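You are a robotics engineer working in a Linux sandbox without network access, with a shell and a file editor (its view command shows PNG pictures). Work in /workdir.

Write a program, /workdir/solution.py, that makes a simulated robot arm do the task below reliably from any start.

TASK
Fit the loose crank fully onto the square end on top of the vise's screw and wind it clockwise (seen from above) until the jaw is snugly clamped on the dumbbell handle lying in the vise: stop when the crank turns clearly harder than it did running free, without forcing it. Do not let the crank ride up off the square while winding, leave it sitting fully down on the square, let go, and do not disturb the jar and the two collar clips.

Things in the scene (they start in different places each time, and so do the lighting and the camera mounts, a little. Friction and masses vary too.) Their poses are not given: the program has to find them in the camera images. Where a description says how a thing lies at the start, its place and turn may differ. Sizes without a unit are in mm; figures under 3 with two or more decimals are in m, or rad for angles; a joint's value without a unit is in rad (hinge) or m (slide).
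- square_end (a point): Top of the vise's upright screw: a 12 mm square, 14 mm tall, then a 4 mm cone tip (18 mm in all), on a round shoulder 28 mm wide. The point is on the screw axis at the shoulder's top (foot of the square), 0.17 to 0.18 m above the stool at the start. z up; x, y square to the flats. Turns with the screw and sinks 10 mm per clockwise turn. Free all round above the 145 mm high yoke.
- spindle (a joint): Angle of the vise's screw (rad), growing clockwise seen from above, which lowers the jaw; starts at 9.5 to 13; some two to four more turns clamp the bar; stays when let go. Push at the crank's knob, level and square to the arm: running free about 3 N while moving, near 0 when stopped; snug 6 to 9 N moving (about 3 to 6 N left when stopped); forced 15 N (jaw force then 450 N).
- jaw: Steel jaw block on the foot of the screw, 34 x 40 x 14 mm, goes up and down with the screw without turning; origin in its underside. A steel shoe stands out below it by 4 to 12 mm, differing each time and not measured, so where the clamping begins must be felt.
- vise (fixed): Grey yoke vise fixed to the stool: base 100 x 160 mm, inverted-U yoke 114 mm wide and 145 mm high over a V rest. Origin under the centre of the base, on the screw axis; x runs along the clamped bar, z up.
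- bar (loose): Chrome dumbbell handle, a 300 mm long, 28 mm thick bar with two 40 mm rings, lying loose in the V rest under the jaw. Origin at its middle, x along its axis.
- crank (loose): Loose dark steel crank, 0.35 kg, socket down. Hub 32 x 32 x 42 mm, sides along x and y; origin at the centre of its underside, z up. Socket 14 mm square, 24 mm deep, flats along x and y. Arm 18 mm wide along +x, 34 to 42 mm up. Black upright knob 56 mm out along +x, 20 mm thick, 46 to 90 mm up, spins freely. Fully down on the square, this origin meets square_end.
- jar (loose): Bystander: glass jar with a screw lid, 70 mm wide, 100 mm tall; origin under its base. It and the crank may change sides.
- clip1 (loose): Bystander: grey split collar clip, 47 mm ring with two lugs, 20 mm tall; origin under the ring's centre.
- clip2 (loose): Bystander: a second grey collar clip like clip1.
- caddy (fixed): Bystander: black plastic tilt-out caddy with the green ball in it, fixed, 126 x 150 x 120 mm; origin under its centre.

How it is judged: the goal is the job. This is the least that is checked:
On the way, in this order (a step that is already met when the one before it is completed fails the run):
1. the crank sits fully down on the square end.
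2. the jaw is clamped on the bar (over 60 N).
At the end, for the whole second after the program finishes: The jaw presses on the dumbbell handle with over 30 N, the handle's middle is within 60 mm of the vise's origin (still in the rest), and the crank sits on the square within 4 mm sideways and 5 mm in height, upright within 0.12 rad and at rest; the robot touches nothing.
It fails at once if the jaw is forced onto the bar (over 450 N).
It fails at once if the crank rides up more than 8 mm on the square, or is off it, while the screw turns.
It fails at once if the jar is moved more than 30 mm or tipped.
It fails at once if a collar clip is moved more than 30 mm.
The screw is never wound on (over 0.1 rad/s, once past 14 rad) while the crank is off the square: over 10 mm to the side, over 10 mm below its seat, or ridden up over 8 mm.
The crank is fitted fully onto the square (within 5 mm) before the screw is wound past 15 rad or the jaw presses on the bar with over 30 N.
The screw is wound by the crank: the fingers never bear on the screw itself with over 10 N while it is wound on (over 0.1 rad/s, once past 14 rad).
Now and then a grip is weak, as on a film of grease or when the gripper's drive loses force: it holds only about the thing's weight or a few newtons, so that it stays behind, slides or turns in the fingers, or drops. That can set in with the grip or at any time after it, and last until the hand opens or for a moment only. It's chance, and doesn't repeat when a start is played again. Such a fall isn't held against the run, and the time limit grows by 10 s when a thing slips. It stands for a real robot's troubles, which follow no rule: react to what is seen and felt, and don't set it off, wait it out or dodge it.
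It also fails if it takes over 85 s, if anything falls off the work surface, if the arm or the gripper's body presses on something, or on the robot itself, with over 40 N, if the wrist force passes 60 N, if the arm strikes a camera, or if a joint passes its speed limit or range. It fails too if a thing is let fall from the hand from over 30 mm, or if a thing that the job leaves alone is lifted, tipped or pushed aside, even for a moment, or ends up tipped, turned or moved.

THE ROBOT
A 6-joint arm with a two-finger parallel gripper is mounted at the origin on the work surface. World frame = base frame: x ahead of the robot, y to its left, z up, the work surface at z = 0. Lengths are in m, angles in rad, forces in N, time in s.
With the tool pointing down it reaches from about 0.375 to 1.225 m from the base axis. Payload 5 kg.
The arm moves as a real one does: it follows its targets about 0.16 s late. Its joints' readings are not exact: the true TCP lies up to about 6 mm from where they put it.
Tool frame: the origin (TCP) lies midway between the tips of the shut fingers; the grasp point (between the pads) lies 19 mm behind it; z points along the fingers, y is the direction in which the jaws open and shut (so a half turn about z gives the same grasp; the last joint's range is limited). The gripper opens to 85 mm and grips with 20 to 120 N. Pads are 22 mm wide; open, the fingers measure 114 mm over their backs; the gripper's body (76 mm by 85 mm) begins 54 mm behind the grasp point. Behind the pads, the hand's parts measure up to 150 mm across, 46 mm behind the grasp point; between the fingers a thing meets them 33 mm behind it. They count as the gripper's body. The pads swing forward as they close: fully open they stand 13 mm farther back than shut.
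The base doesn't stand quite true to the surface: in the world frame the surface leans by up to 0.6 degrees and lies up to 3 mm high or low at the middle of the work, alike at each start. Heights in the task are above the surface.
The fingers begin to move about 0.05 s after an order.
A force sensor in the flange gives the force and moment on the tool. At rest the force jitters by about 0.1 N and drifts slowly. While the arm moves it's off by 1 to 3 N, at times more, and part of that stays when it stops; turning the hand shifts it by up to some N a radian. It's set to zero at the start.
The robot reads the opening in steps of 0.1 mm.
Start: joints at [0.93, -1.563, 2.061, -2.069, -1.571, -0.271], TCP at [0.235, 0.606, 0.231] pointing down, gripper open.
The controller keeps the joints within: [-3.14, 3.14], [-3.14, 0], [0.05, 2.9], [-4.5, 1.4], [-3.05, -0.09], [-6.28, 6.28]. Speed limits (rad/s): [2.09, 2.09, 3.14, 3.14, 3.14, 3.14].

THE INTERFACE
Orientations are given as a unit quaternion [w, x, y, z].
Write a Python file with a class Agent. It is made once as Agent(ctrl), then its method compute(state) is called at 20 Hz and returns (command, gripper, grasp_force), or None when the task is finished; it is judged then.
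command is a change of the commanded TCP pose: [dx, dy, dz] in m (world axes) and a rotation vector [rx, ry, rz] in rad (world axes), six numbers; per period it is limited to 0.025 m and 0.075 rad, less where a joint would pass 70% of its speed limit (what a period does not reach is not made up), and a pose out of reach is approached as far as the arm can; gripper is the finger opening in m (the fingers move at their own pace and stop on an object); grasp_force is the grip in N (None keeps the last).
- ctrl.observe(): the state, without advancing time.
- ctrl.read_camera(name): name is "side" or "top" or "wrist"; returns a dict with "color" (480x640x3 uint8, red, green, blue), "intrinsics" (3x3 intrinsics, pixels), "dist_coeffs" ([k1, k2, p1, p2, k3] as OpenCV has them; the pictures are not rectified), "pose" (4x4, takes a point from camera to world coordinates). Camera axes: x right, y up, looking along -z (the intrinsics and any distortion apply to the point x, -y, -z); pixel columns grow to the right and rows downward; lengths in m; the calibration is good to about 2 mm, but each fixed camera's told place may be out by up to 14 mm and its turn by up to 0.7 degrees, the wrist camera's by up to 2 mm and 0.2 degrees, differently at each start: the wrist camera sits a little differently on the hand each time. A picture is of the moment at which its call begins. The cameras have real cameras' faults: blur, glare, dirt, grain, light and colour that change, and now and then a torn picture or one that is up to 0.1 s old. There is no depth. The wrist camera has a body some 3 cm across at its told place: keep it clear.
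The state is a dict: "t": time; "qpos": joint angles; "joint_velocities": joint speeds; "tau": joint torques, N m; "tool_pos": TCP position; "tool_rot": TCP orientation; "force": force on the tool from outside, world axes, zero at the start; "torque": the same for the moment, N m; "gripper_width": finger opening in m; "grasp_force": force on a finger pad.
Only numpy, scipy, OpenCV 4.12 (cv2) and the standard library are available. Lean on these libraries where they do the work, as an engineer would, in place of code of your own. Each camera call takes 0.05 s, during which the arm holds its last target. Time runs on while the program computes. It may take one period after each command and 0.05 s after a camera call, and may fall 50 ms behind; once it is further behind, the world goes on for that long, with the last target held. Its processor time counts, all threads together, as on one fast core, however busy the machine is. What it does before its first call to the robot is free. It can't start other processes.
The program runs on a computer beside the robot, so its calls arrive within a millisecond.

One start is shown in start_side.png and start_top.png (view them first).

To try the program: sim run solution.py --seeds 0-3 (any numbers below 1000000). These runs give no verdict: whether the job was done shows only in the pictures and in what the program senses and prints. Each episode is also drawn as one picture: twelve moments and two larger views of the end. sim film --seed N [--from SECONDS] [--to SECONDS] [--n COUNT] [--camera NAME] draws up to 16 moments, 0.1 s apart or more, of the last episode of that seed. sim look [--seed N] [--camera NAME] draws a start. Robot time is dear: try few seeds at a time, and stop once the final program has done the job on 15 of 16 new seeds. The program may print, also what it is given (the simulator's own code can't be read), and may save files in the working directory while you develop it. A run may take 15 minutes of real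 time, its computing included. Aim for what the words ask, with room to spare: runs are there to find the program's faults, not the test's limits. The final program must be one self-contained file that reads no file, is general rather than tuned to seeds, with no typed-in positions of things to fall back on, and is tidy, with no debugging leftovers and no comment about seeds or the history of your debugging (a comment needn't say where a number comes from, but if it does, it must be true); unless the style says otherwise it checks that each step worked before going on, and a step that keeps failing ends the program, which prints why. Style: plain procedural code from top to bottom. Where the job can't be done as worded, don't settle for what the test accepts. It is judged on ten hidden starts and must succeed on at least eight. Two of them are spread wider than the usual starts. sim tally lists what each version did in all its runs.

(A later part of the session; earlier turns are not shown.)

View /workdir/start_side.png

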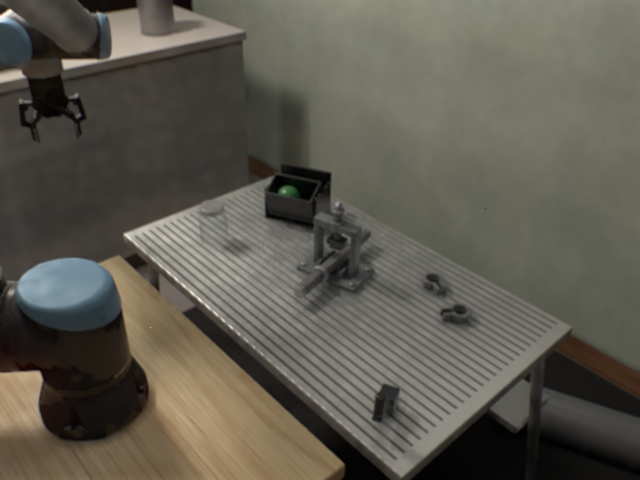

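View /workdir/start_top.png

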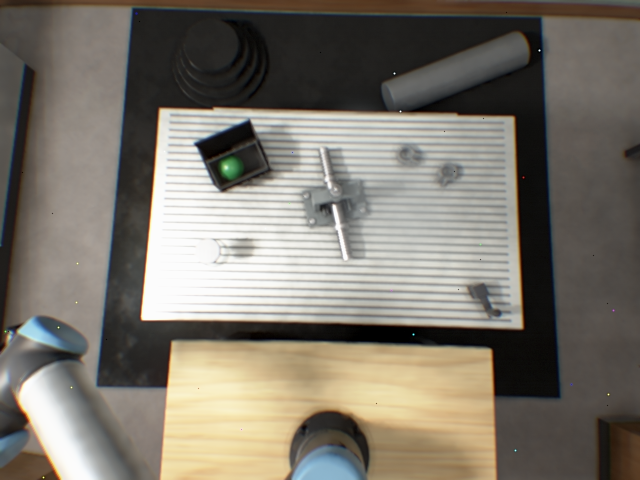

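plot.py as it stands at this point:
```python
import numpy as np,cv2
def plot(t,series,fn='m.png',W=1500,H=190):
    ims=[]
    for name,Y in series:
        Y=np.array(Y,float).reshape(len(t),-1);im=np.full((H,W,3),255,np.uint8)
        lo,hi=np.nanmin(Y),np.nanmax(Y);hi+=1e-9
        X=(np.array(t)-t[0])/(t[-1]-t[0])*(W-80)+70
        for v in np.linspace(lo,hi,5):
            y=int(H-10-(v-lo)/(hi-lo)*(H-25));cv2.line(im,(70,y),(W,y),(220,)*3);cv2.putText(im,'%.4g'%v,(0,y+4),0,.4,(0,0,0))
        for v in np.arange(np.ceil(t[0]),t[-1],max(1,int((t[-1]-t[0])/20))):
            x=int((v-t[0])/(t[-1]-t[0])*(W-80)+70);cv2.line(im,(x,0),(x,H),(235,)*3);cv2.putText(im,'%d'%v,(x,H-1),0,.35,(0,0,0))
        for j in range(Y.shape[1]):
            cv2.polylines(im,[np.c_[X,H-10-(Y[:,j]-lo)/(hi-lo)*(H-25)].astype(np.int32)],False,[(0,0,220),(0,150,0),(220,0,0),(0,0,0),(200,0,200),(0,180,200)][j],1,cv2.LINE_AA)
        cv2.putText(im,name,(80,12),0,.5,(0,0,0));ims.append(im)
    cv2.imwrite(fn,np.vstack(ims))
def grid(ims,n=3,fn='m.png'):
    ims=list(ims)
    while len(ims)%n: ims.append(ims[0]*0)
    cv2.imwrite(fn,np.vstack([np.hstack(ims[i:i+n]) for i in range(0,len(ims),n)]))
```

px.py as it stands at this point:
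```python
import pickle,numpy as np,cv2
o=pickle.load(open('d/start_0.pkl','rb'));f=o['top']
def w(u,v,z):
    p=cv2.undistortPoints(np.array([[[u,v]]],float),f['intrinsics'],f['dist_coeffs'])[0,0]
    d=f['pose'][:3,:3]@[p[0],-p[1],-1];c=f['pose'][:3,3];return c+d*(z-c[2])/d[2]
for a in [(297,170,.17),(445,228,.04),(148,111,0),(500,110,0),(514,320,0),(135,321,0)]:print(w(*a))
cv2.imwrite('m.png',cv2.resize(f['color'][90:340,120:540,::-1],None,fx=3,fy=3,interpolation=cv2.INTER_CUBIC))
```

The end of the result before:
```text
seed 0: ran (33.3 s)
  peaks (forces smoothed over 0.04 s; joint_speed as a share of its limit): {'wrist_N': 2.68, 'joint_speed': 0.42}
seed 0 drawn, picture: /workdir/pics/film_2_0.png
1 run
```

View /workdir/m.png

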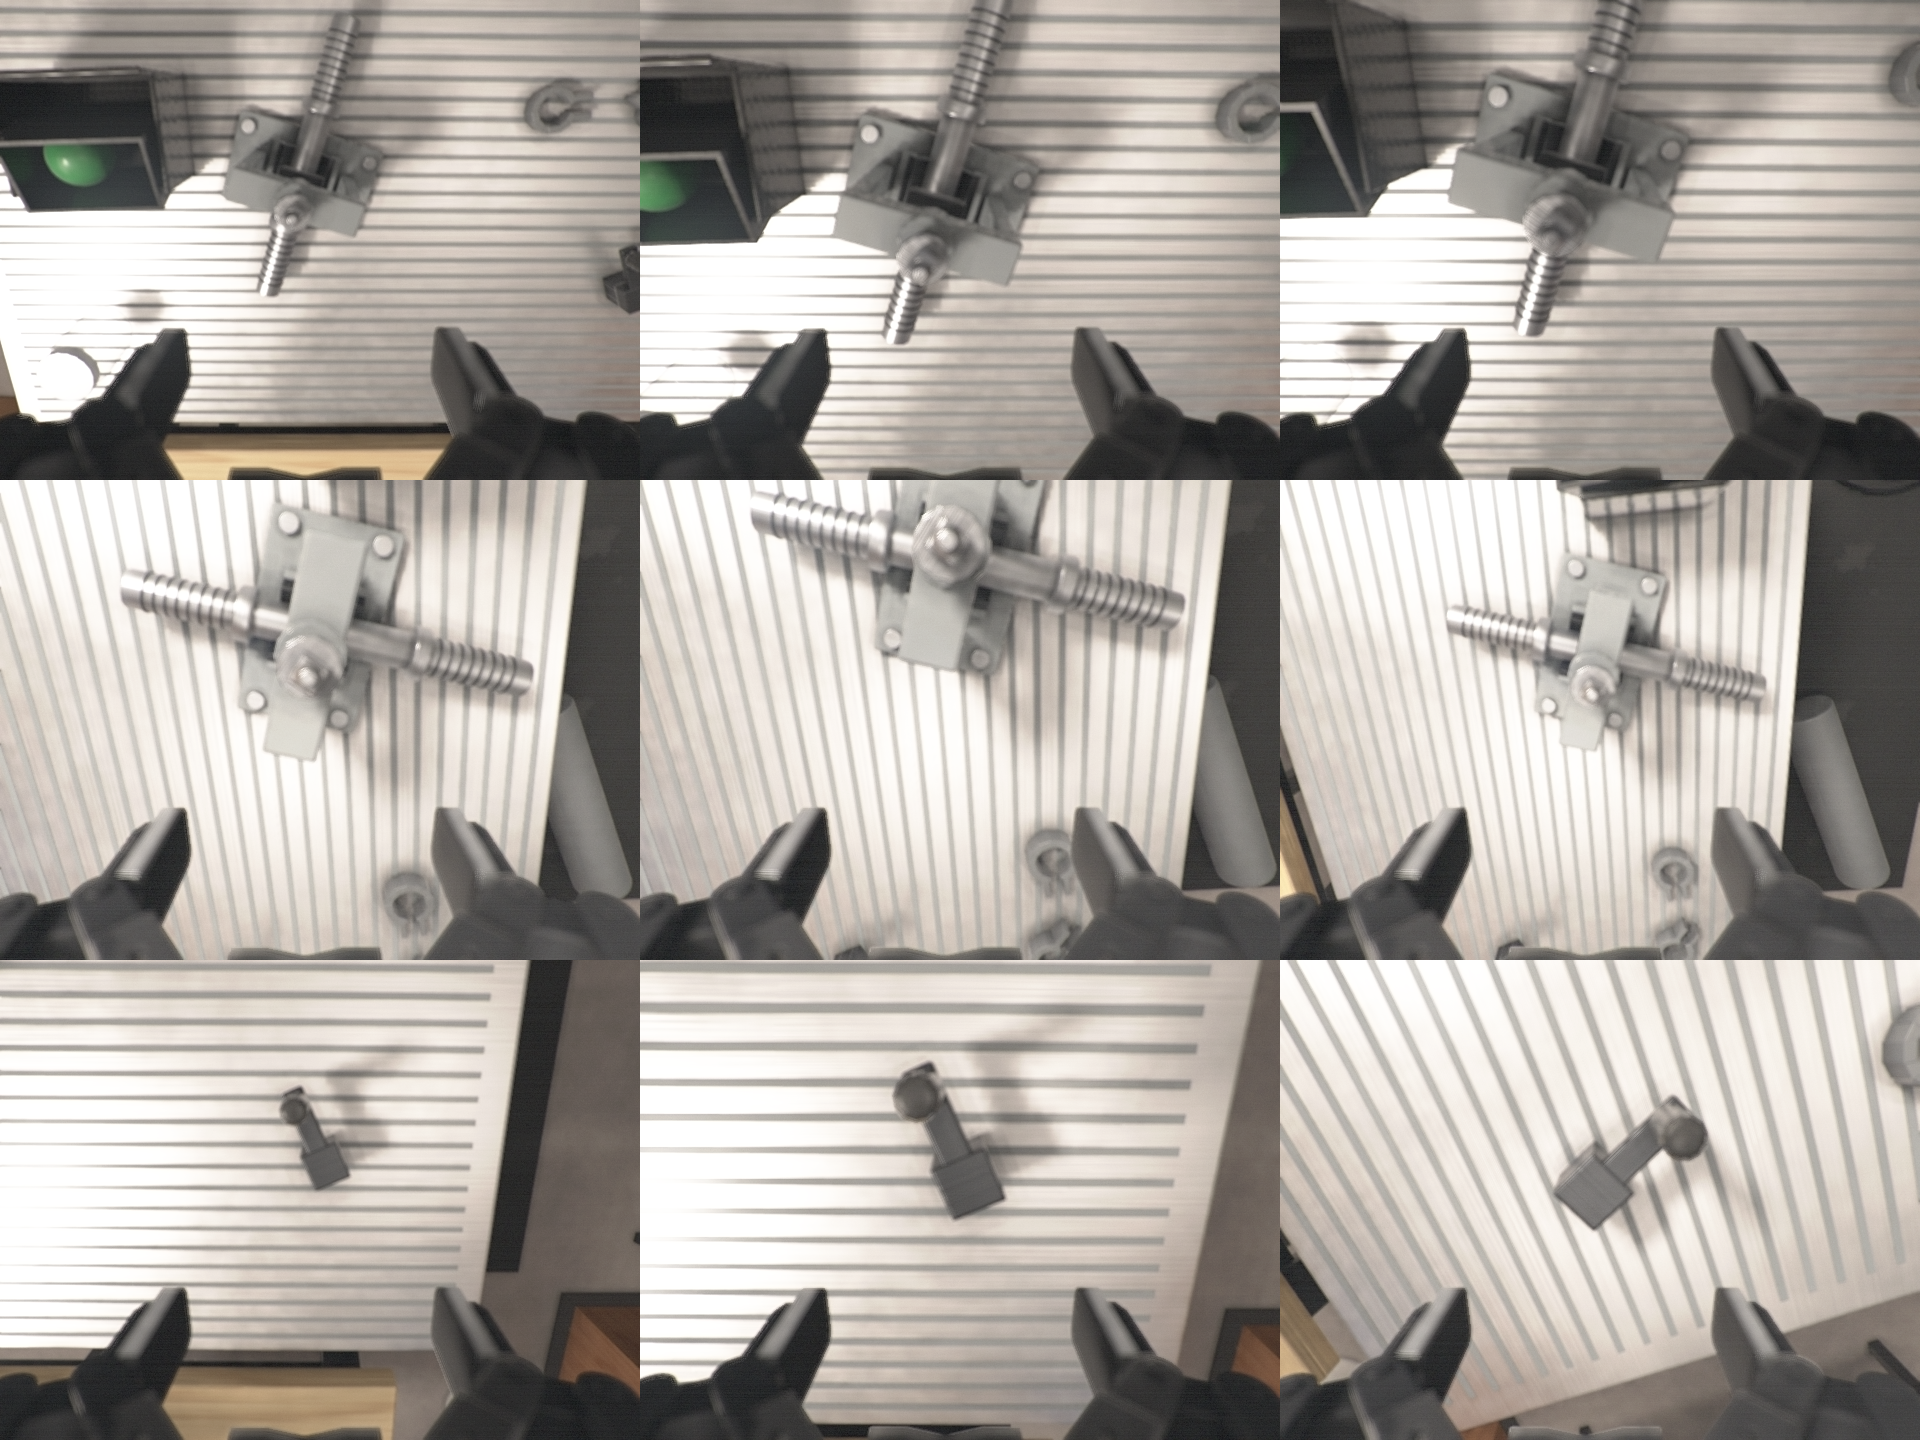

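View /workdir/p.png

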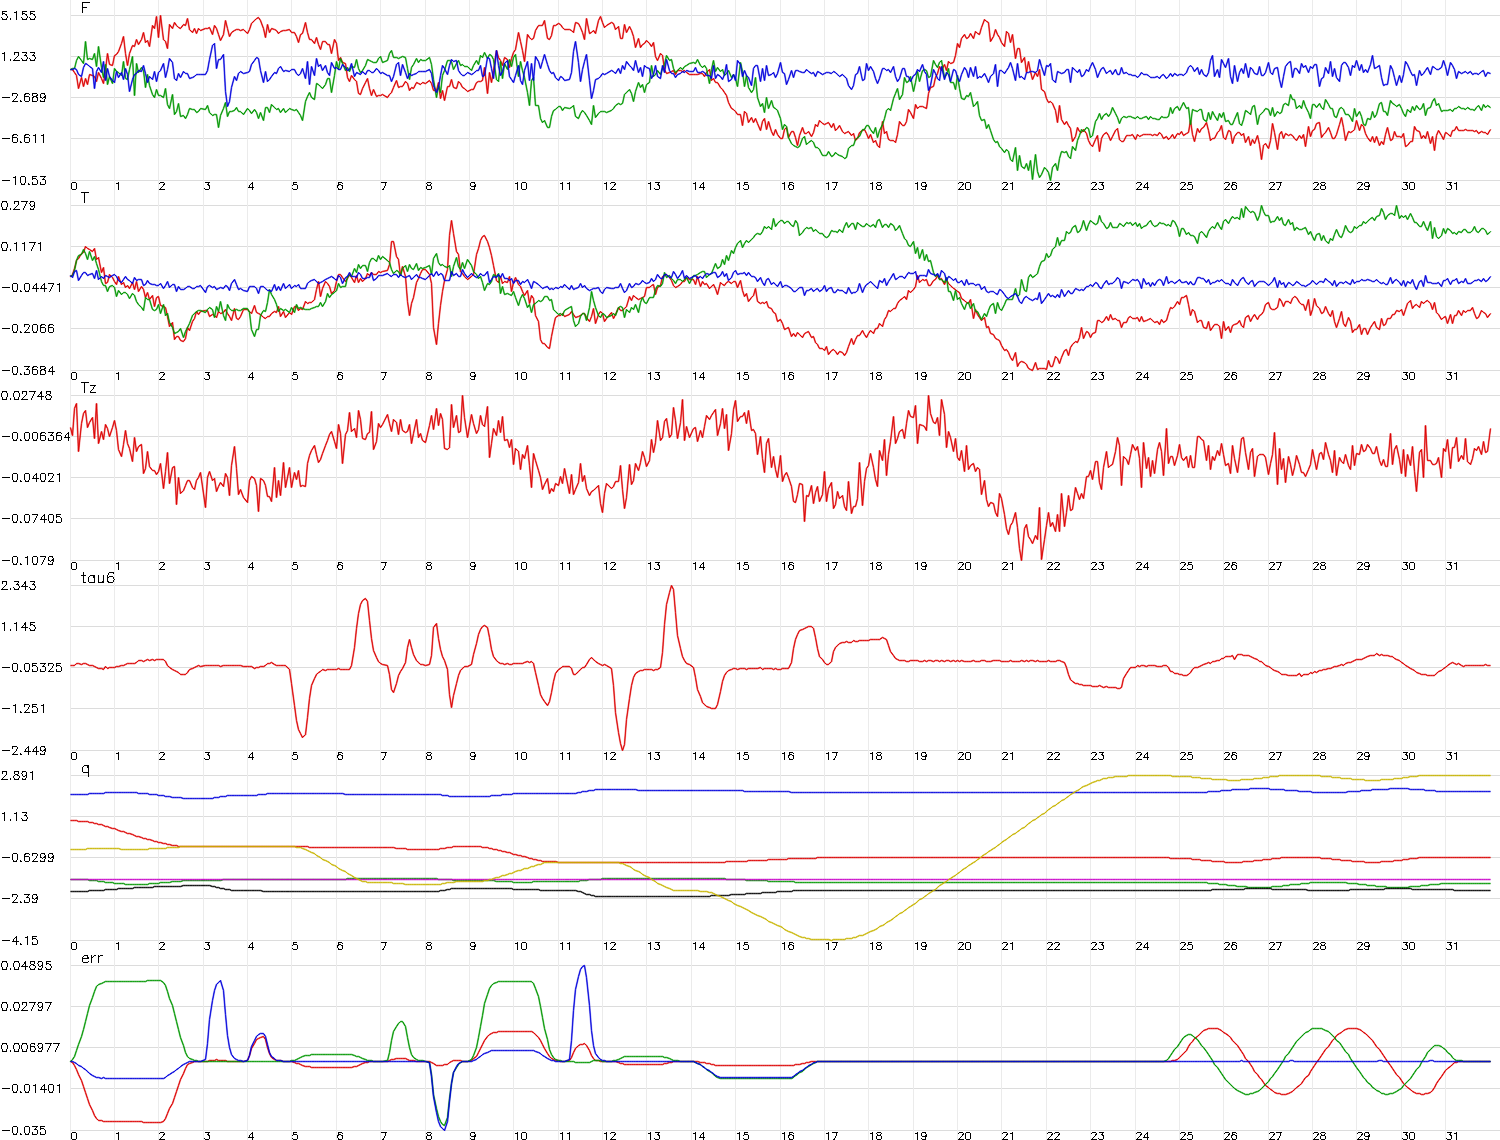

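```bash
cd /workdir; python3 -c "
from plot import *;import pickle
L,F=pickle.load(open('d/ex1.pkl','rb'))
def z(i,x,y,s=100):return cv2.resize(F[i]['color'][max(0,y-s):max(0,y-s)+2*s,x-s:x+s,::-1],(640,640),interpolation=cv2.INTER_CUBIC)
grid([z(2,280,180,130),z(3,320,160,130),z(4,310,100),z(1,295,200,120),z(7,310,180),z(8,350,200)])
g=lambda k:np.array([l[k] for l in L if l['tag']=='spin'])
plot(g('t'),[('tau%d'%i,g('tau')[:,i]) for i in range(6)],'p.png')
from scipy.optimize import least_squares
def fk(q,P):
    d=[P[0],0,0,P[3],P[4],P[5]];a=[0,P[1],P[2],0,0,0];al=[np.pi/2,0,0,np.pi/2,-np.pi/2,0]
    T=np.diag([-1,-1,1,1.])
    for i in range(6):
        c,s,ca,sa=np.cos(q[i]),np.sin(q[i]),np.cos(al[i]),np.sin(al[i])
        T=T@np.array([[c,-s*ca,s*sa,a[i]*c],[s,c*ca,-c*sa,a[i]*s],[0,sa,ca,d[i]],[0,0,0,1]])
    return T
r=least_squares(lambda P:np.concatenate([fk(l['qpos'],P)[:3,3]-l['tool_pos'] for l in L[::10]]),[.18,-.61,-.57,.174,.12,.3]);print(r.x,abs(r.fun).max())
from scipy.spatial.transform import Rotation as R
for f in F:
    s=f['st'];M=R.from_quat(s['tool_rot'],scalar_first=True).as_matrix();print(M.T@(f['pose'][:3,3]-s['tool_pos']),R.from_matrix(M.T@f['pose'][:3,:3]).as_rotvec())
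"
```

View /workdir/m.png

View /workdir/p.png

```text
[ 0.18099998 -0.613      -0.571       0.174       0.12        0.28994998] 2.4772406348461118e-11
[ 0.08279181  0.00196267 -0.14197485] [2.04524576 2.04534717 0.33473782]
[ 0.08280424  0.00198534 -0.14202476] [2.04517472 2.04536389 0.33480431]
[ 0.08282291  0.00198435 -0.14200135] [2.04519276 2.045388   0.33476135]
[ 0.08280757  0.00199493 -0.14198199] [2.04505865 2.0455673  0.33477592]
[ 0.08283537  0.00198813 -0.14198451] [2.04518392 2.04541896 0.33474573]
[ 0.08276039  0.00199097 -0.14195095] [2.04517841 2.04534513 0.33465767]
[ 0.0828175   0.00194839 -0.14198477] [2.04533237 2.04525092 0.33473089]
[ 0.08281431  0.00198405 -0.1420333 ] [2.04519555 2.04539495 0.33485979]
[ 0.08280813  0.00199838 -0.14198565] [2.04502899 2.04559101 0.33477178]
```

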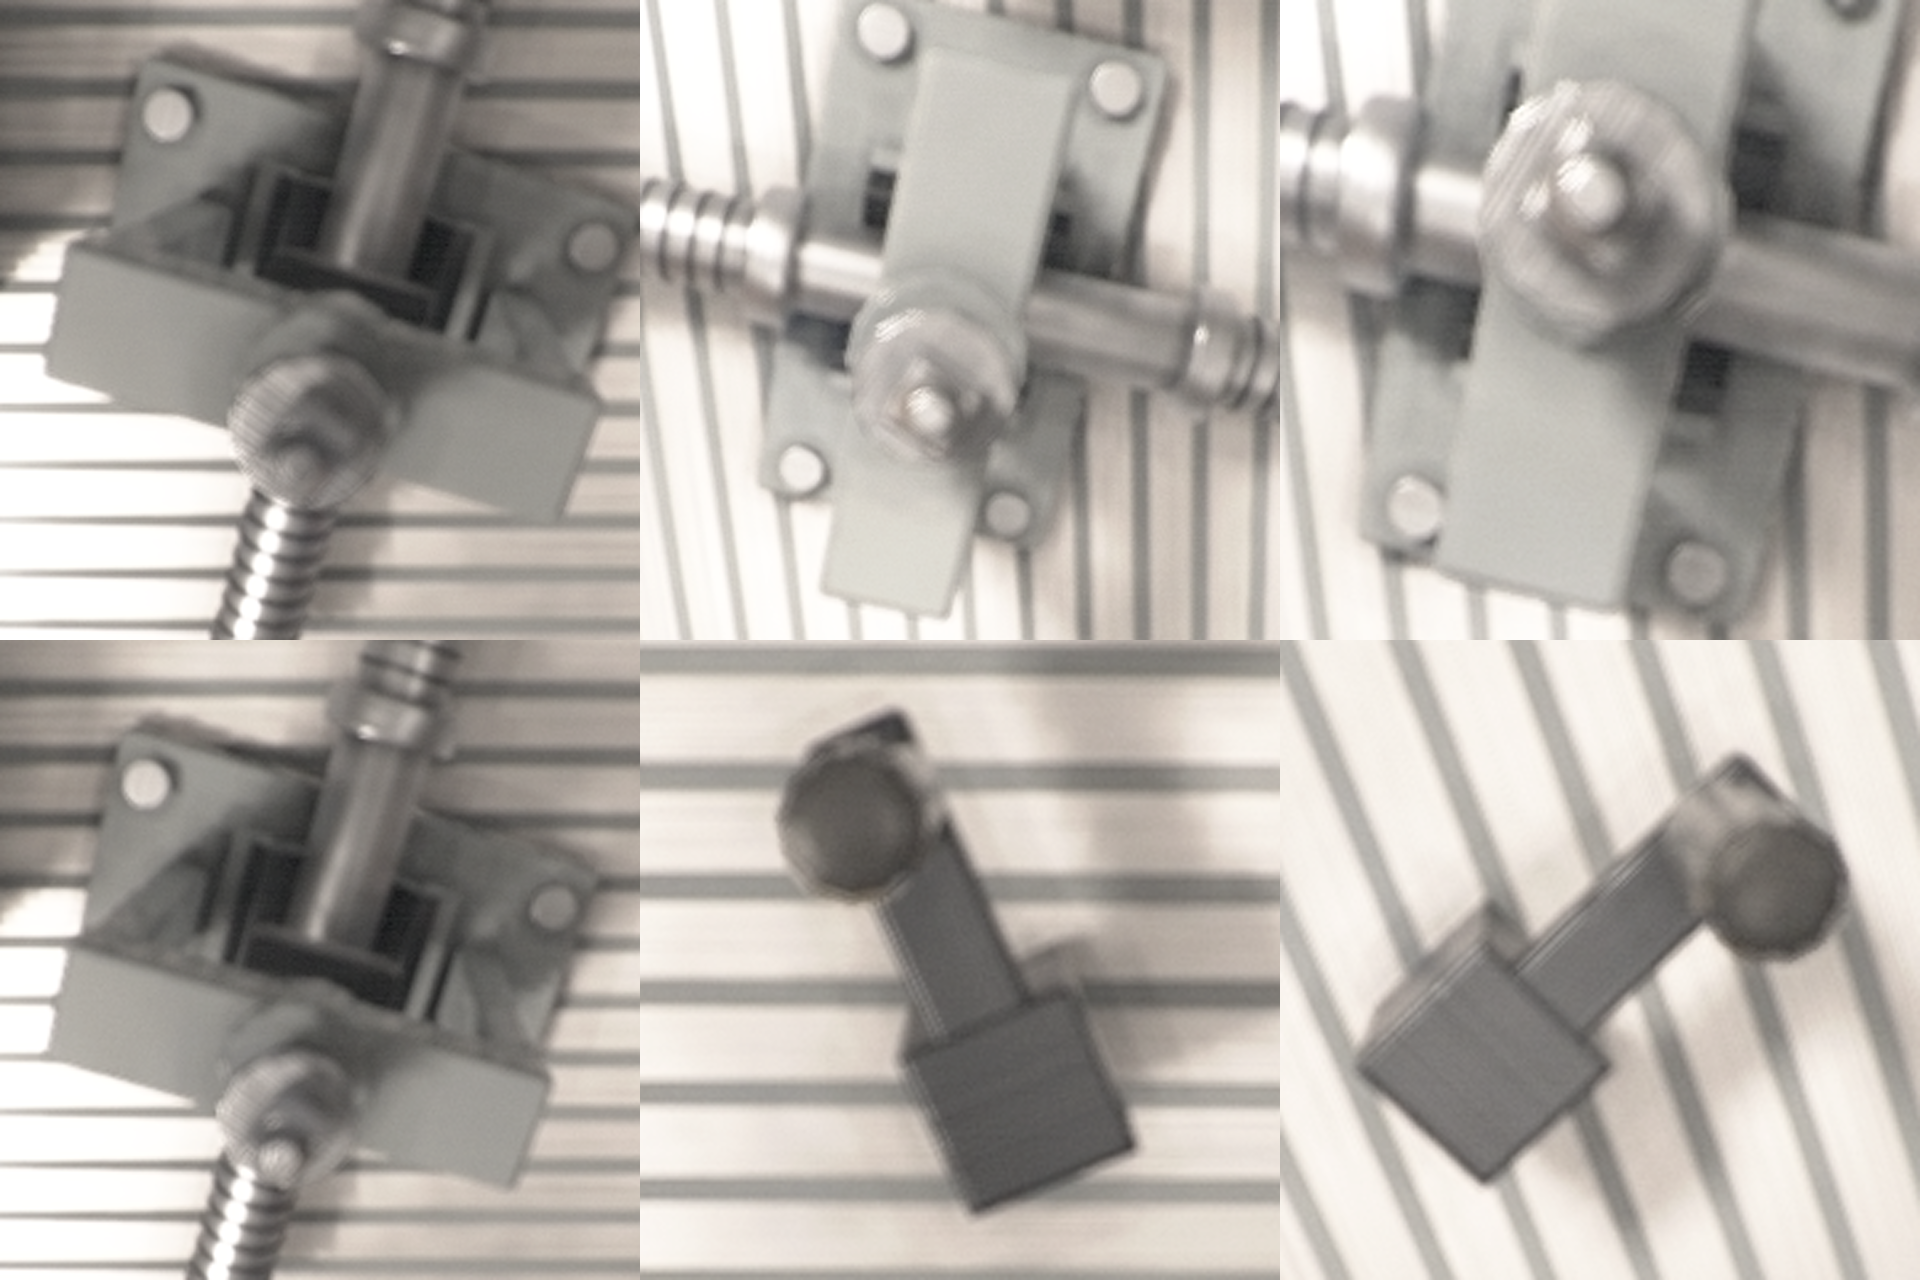

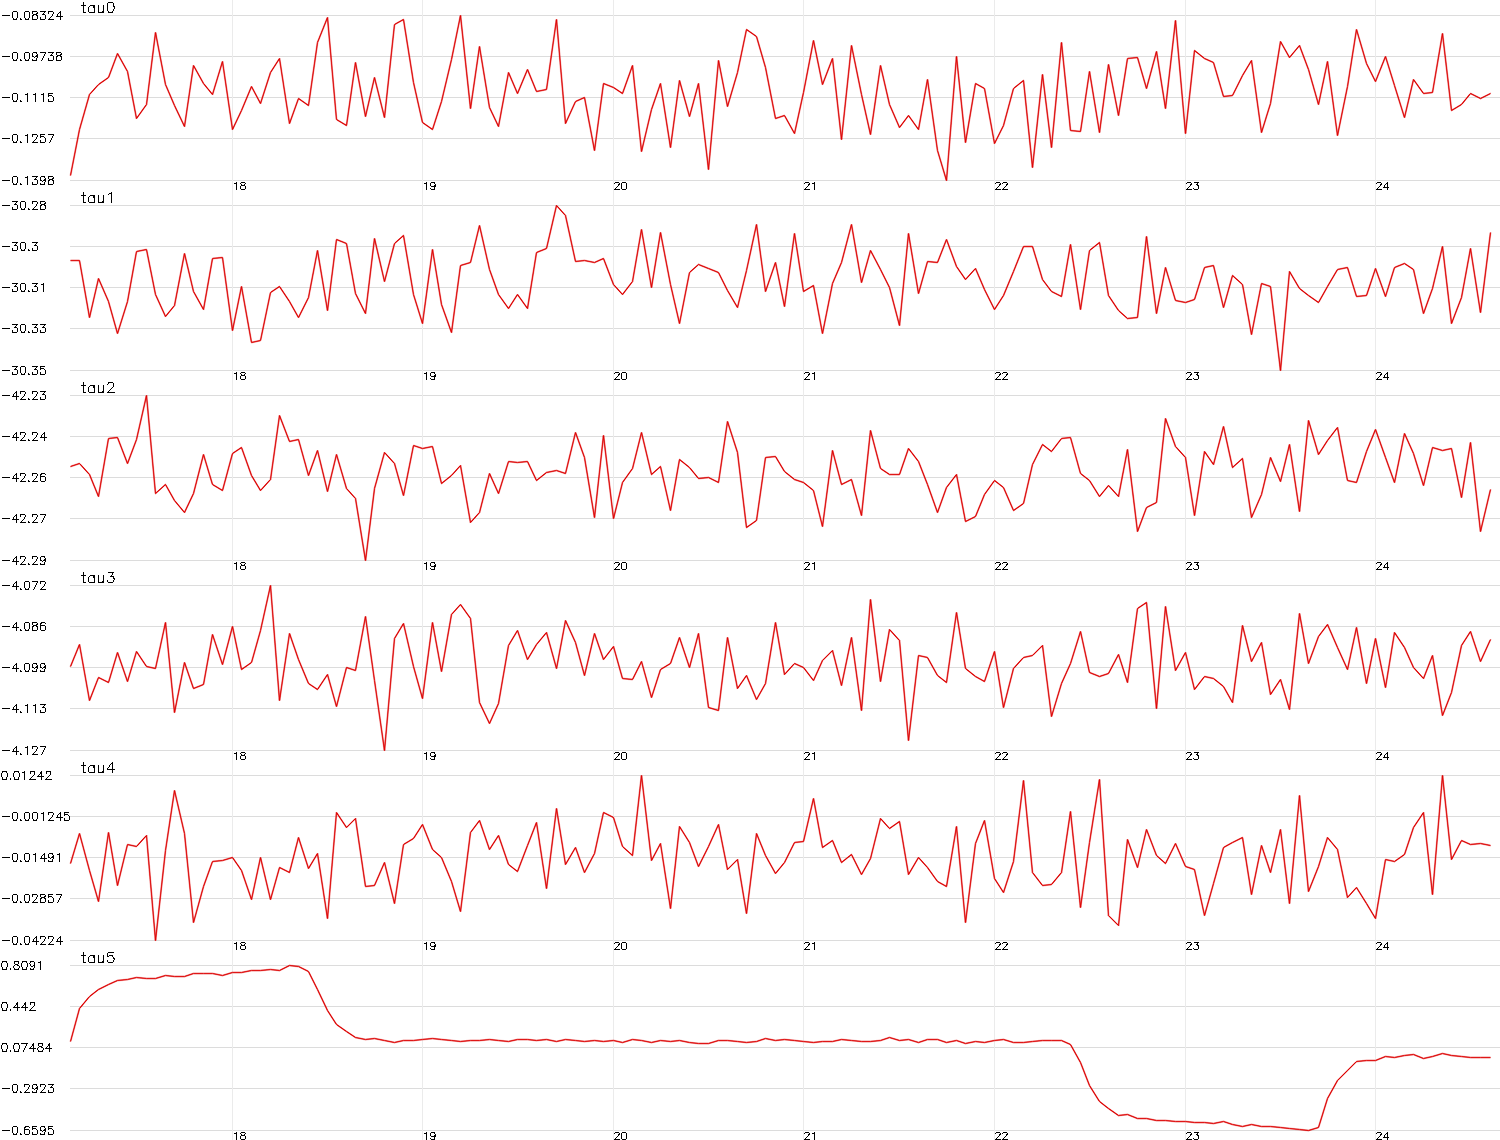

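```bash
cd /workdir; cat > geo.py <<'E'
from plot import *;import pickle
L,F=pickle.load(open('d/ex1.pkl','rb'))
def proj(f,P):
    c=(P-f['pose'][:3,3])@f['pose'][:3,:3]*[1,-1,-1]
    return cv2.projectPoints(c.reshape(-1,3),np.zeros(3),np.zeros(3),f['intrinsics'],f['dist_coeffs'])[0].reshape(*P.shape[:-1],2).astype(np.float32)
def rect(f,c,yaw,z,h=.1):
    a=np.linspace(-h,h,600);X,Y=np.meshgrid(a,-a)
    P=np.dstack([c[0]+X*np.cos(yaw)-Y*np.sin(yaw),c[1]+X*np.sin(yaw)+Y*np.cos(yaw),X*0+z])
    im=cv2.remap(np.ascontiguousarray(f['color'][...,::-1]),proj(f,P),None,cv2.INTER_CUBIC)
    for k in range(0,600,30):
        for j in range(0,600,30): cv2.circle(im,(k,j),2 if 300 in(k,j) else 1,(0,0,255),-1)
    return im
c=[.667,.076];y=-.255
grid([rect(F[i],c,y,z) for z in(.145,.014) for i in (2,3,5)])
E
python3 geo.py; mkdir -p top; for s in $(seq 10 69); do p=$(sim look --seed $s --camera top | awk '{print $2}'); mv $p top/$s.png; done; for s in 0 1 2 3 4 5 6 7; do cp pics/look_$((s+1)).png top/$s.png; done; ls top | wc -l
```

View /workdir/m.png

```text
68
```

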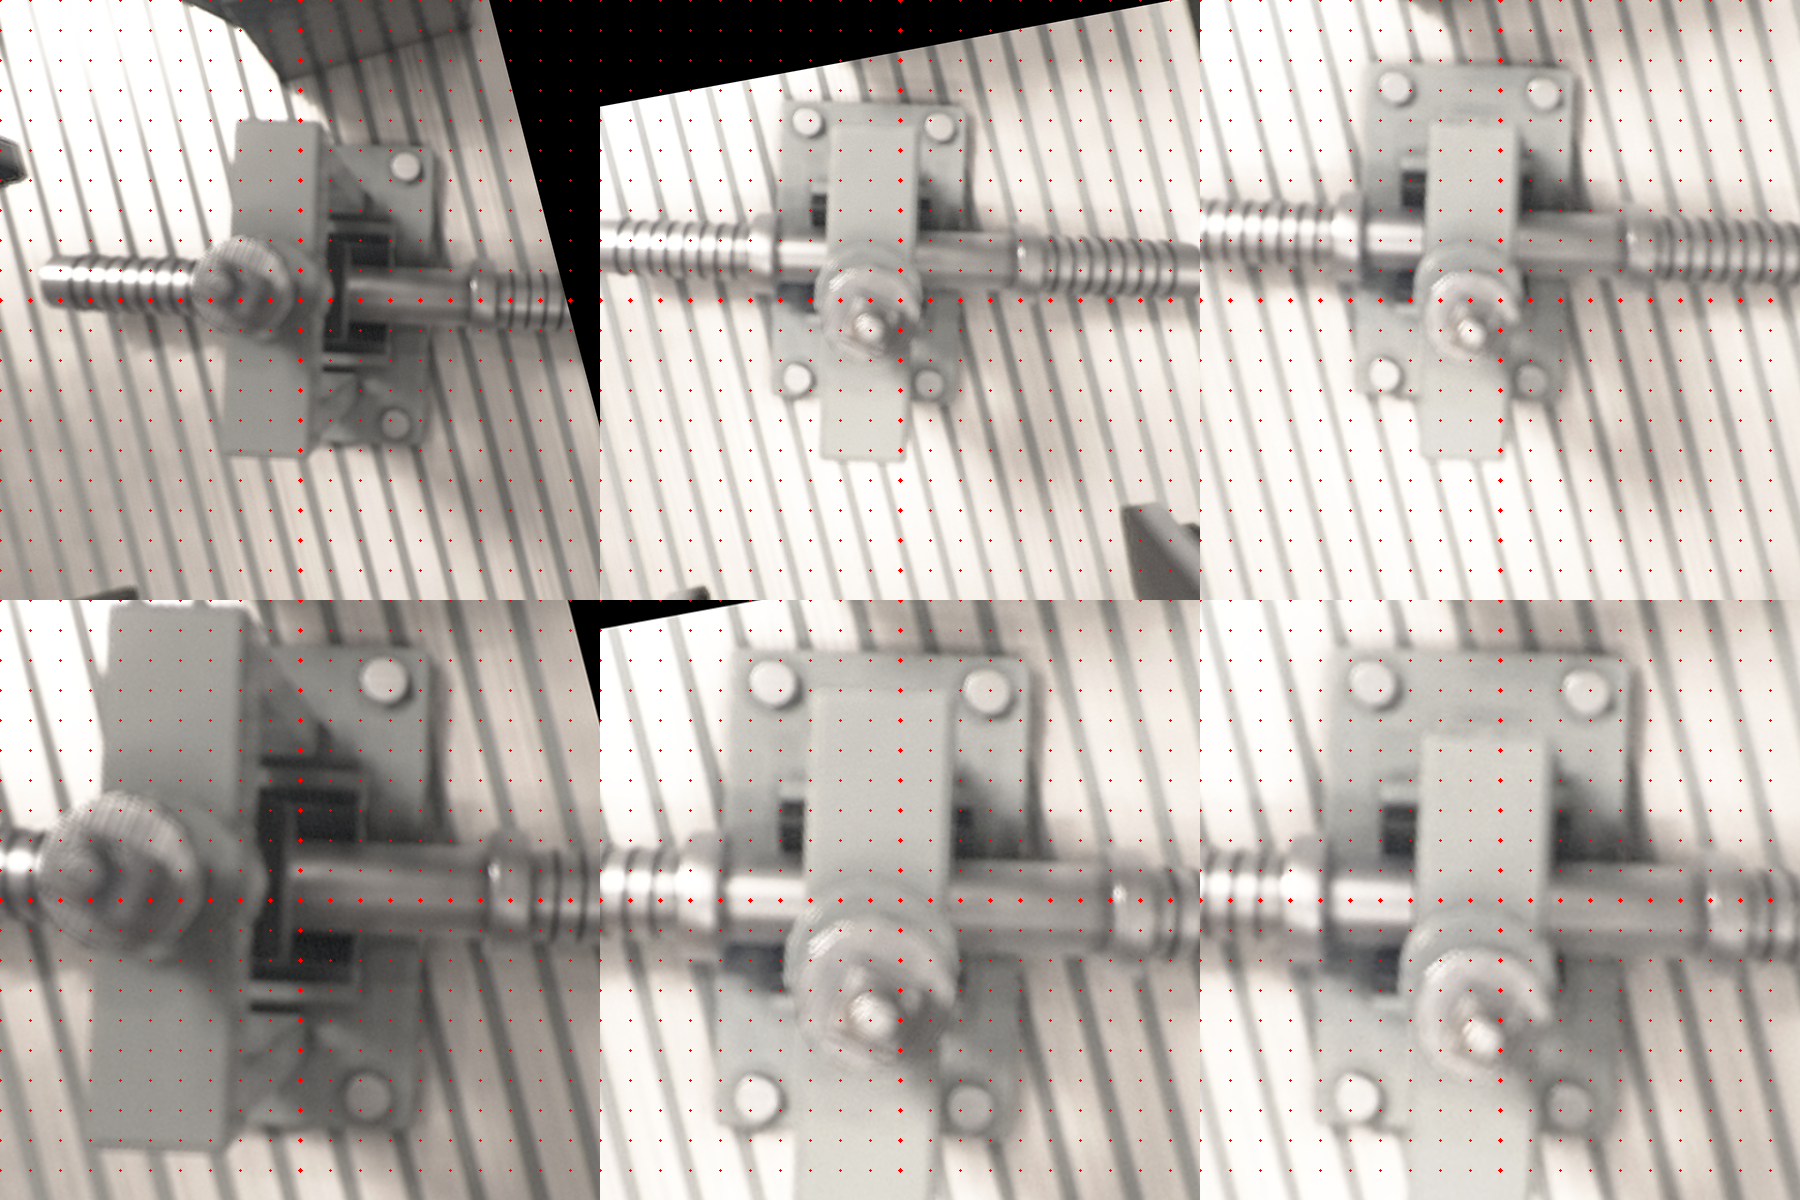

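```bash
cd /workdir; cat > vis.py <<'E'
import cv2
import numpy as np
from scipy.optimize import minimize
from scipy.spatial.transform import Rotation

cv2.setNumThreads(1)

WORK_AREA = (0.30, 0.88, -0.48, 0.48)   # x and y range searched in the top picture
MAP_STEP = 0.004

# ---------------------------------------------------------------- pictures

def make_view(frame):
    """Undistorted log-brightness picture with its pinhole projection matrix."""
    grey = cv2.cvtColor(cv2.medianBlur(frame["color"], 3), cv2.COLOR_RGB2GRAY)
    K, pose = np.array(frame["intrinsics"]), np.array(frame["pose"])
    maps = cv2.initUndistortRectifyMap(K, np.array(frame["dist_coeffs"]), None, K, grey.shape[::-1], cv2.CV_32FC1)
    image = cv2.remap(np.log(grey + np.float32(20)), *maps, cv2.INTER_LINEAR, borderMode=cv2.BORDER_REPLICATE)
    return {"image": image, "eye": pose[:3, 3], "P": K @ np.diag([1, -1, -1]) @ np.linalg.inv(pose)[:3]}


def project(view, points):
    h = points @ view["P"][:, :3].T + view["P"][:, 3]
    return (h[..., :2] / h[..., 2:]).astype(np.float32)


def rot_z(angle):
    return Rotation.from_euler("z", angle).as_matrix()


def footprint(rects, yaw, half):
    """Plan view of a union of rectangles (x0, x1, half width), turned by yaw, on the map's grid."""
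    n = int(half / MAP_STEP)
    x, y = np.mgrid[-n:n + 1, -n:n + 1] * MAP_STEP
    u, v = x * np.cos(yaw) + y * np.sin(yaw), y * np.cos(yaw) - x * np.sin(yaw)
    depth = np.max([np.minimum(np.minimum(u - x0, x1 - u), w - abs(v)) for x0, x1, w in rects], axis=0)
    return depth.astype(np.float32)


def survey(view):
    """Rough places (x, y, yaw) from the top camera: candidates for the vise and for the crank, best first."""
    pad = 0.16
    x0, x1, y0, y1 = WORK_AREA
    x, y = np.mgrid[x0 - pad:x1 + pad:MAP_STEP, y0 - pad:y1 + pad:MAP_STEP]
    plan = cv2.remap(cv2.GaussianBlur(view["image"], (0, 0), 0.6), project(view, np.dstack([x, y, 0 * x + 0.035])),
                     None, cv2.INTER_LINEAR, borderMode=cv2.BORDER_REPLICATE)
    plan = cv2.morphologyEx(plan, cv2.MORPH_CLOSE, np.ones((3, 1)))
    inside = (x > x0 + 0.03) & (x < x1 - 0.04) & (y > y0 + 0.03) & (y < y1 - 0.03)
    ground = cv2.morphologyEx(plan, cv2.MORPH_CLOSE, np.ones((45, 45)))
    coarse = np.where(inside, np.minimum(ground - plan, 0.6), 0).astype(np.float32)
    fine = cv2.morphologyEx(plan, cv2.MORPH_BLACKHAT, np.ones((15, 15)))

    def best_places(score, yaws, count, spacing):
        best, turn = np.where(inside, score.max(0), -1), score.argmax(0)
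        places = []
        for _ in range(count):
            i = np.unravel_index(best.argmax(), best.shape)
            places.append(np.array([x[i], y[i], yaws[turn[i]], best[i]]))
            best[np.hypot(x - x[i], y - y[i]) < spacing] = -1
        return places

    def match(image, rects, yaw, half):
        template = np.clip(footprint(rects, yaw, half) / MAP_STEP + 0.5, 0, 1)
        n = len(template) // 2
        return np.pad(cv2.matchTemplate(image, template, cv2.TM_CCOEFF_NORMED), n)

    yaws = np.arange(-np.pi / 2, np.pi / 2, np.pi / 24)
    rects = [(-0.05, 0.05, 0.08), (-0.15, 0.15, 0.016)]
    vises = best_places(np.array([match(coarse, rects, a, 0.155) for a in yaws]), yaws, 3, 0.1)
    yaws = np.arange(-np.pi, np.pi, np.pi / 12)
    rects = [(-0.017, 0.017, 0.017), (0, 0.066, 0.01)]
    score = np.array([match(fine, rects, a, 0.075) for a in yaws])
    cranks = best_places(score, yaws, 3, 0.07)
    return vises, cranks, coarse, fine
E
cat > ttop.py <<'E'
from vis import *;from plot import *;import pickle,glob,sys,time
f=pickle.load(open('d/start_0.pkl','rb'))['top'];ims=[]
for fn in sorted(glob.glob('top/*.png'),key=lambda s:int(s[4:-4])):
    im=cv2.imread(fn);f['color']=im[...,::-1].copy();t=time.process_time();v=make_view(f);V,C,a,b=survey(v);t=time.process_time()-t
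    im=cv2.undistort(im,f['intrinsics'],f['dist_coeffs'])
    for p,c,l in[(V[0],(0,0,255),.1),(C[0],(0,200,0),.056)]:
        q=project(v,np.array([[p[0],p[1],.035],[p[0]+l*np.cos(p[2]),p[1]+l*np.sin(p[2]),.035]])).astype(int)
        cv2.circle(im,q[0],3,c,1);cv2.line(im,q[0],q[1],c,1)
    im=cv2.resize(im[95:335,125:535],None,fx=.78,fy=.78,interpolation=cv2.INTER_AREA)
    cv2.putText(im,'%s V %.2f %.2f C %.2f %.2f'%(fn[4:-4],V[0][3],V[1][3],C[0][3],C[1][3]),(5,180),0,.45,(255,0,0));ims.append(im)
print(t);grid(ims[:36],6);grid(ims[36:],6,'p.png')
E
python3 ttop.py
```

View /workdir/m.png

View /workdir/p.png

```text
0.07045557699999971
```

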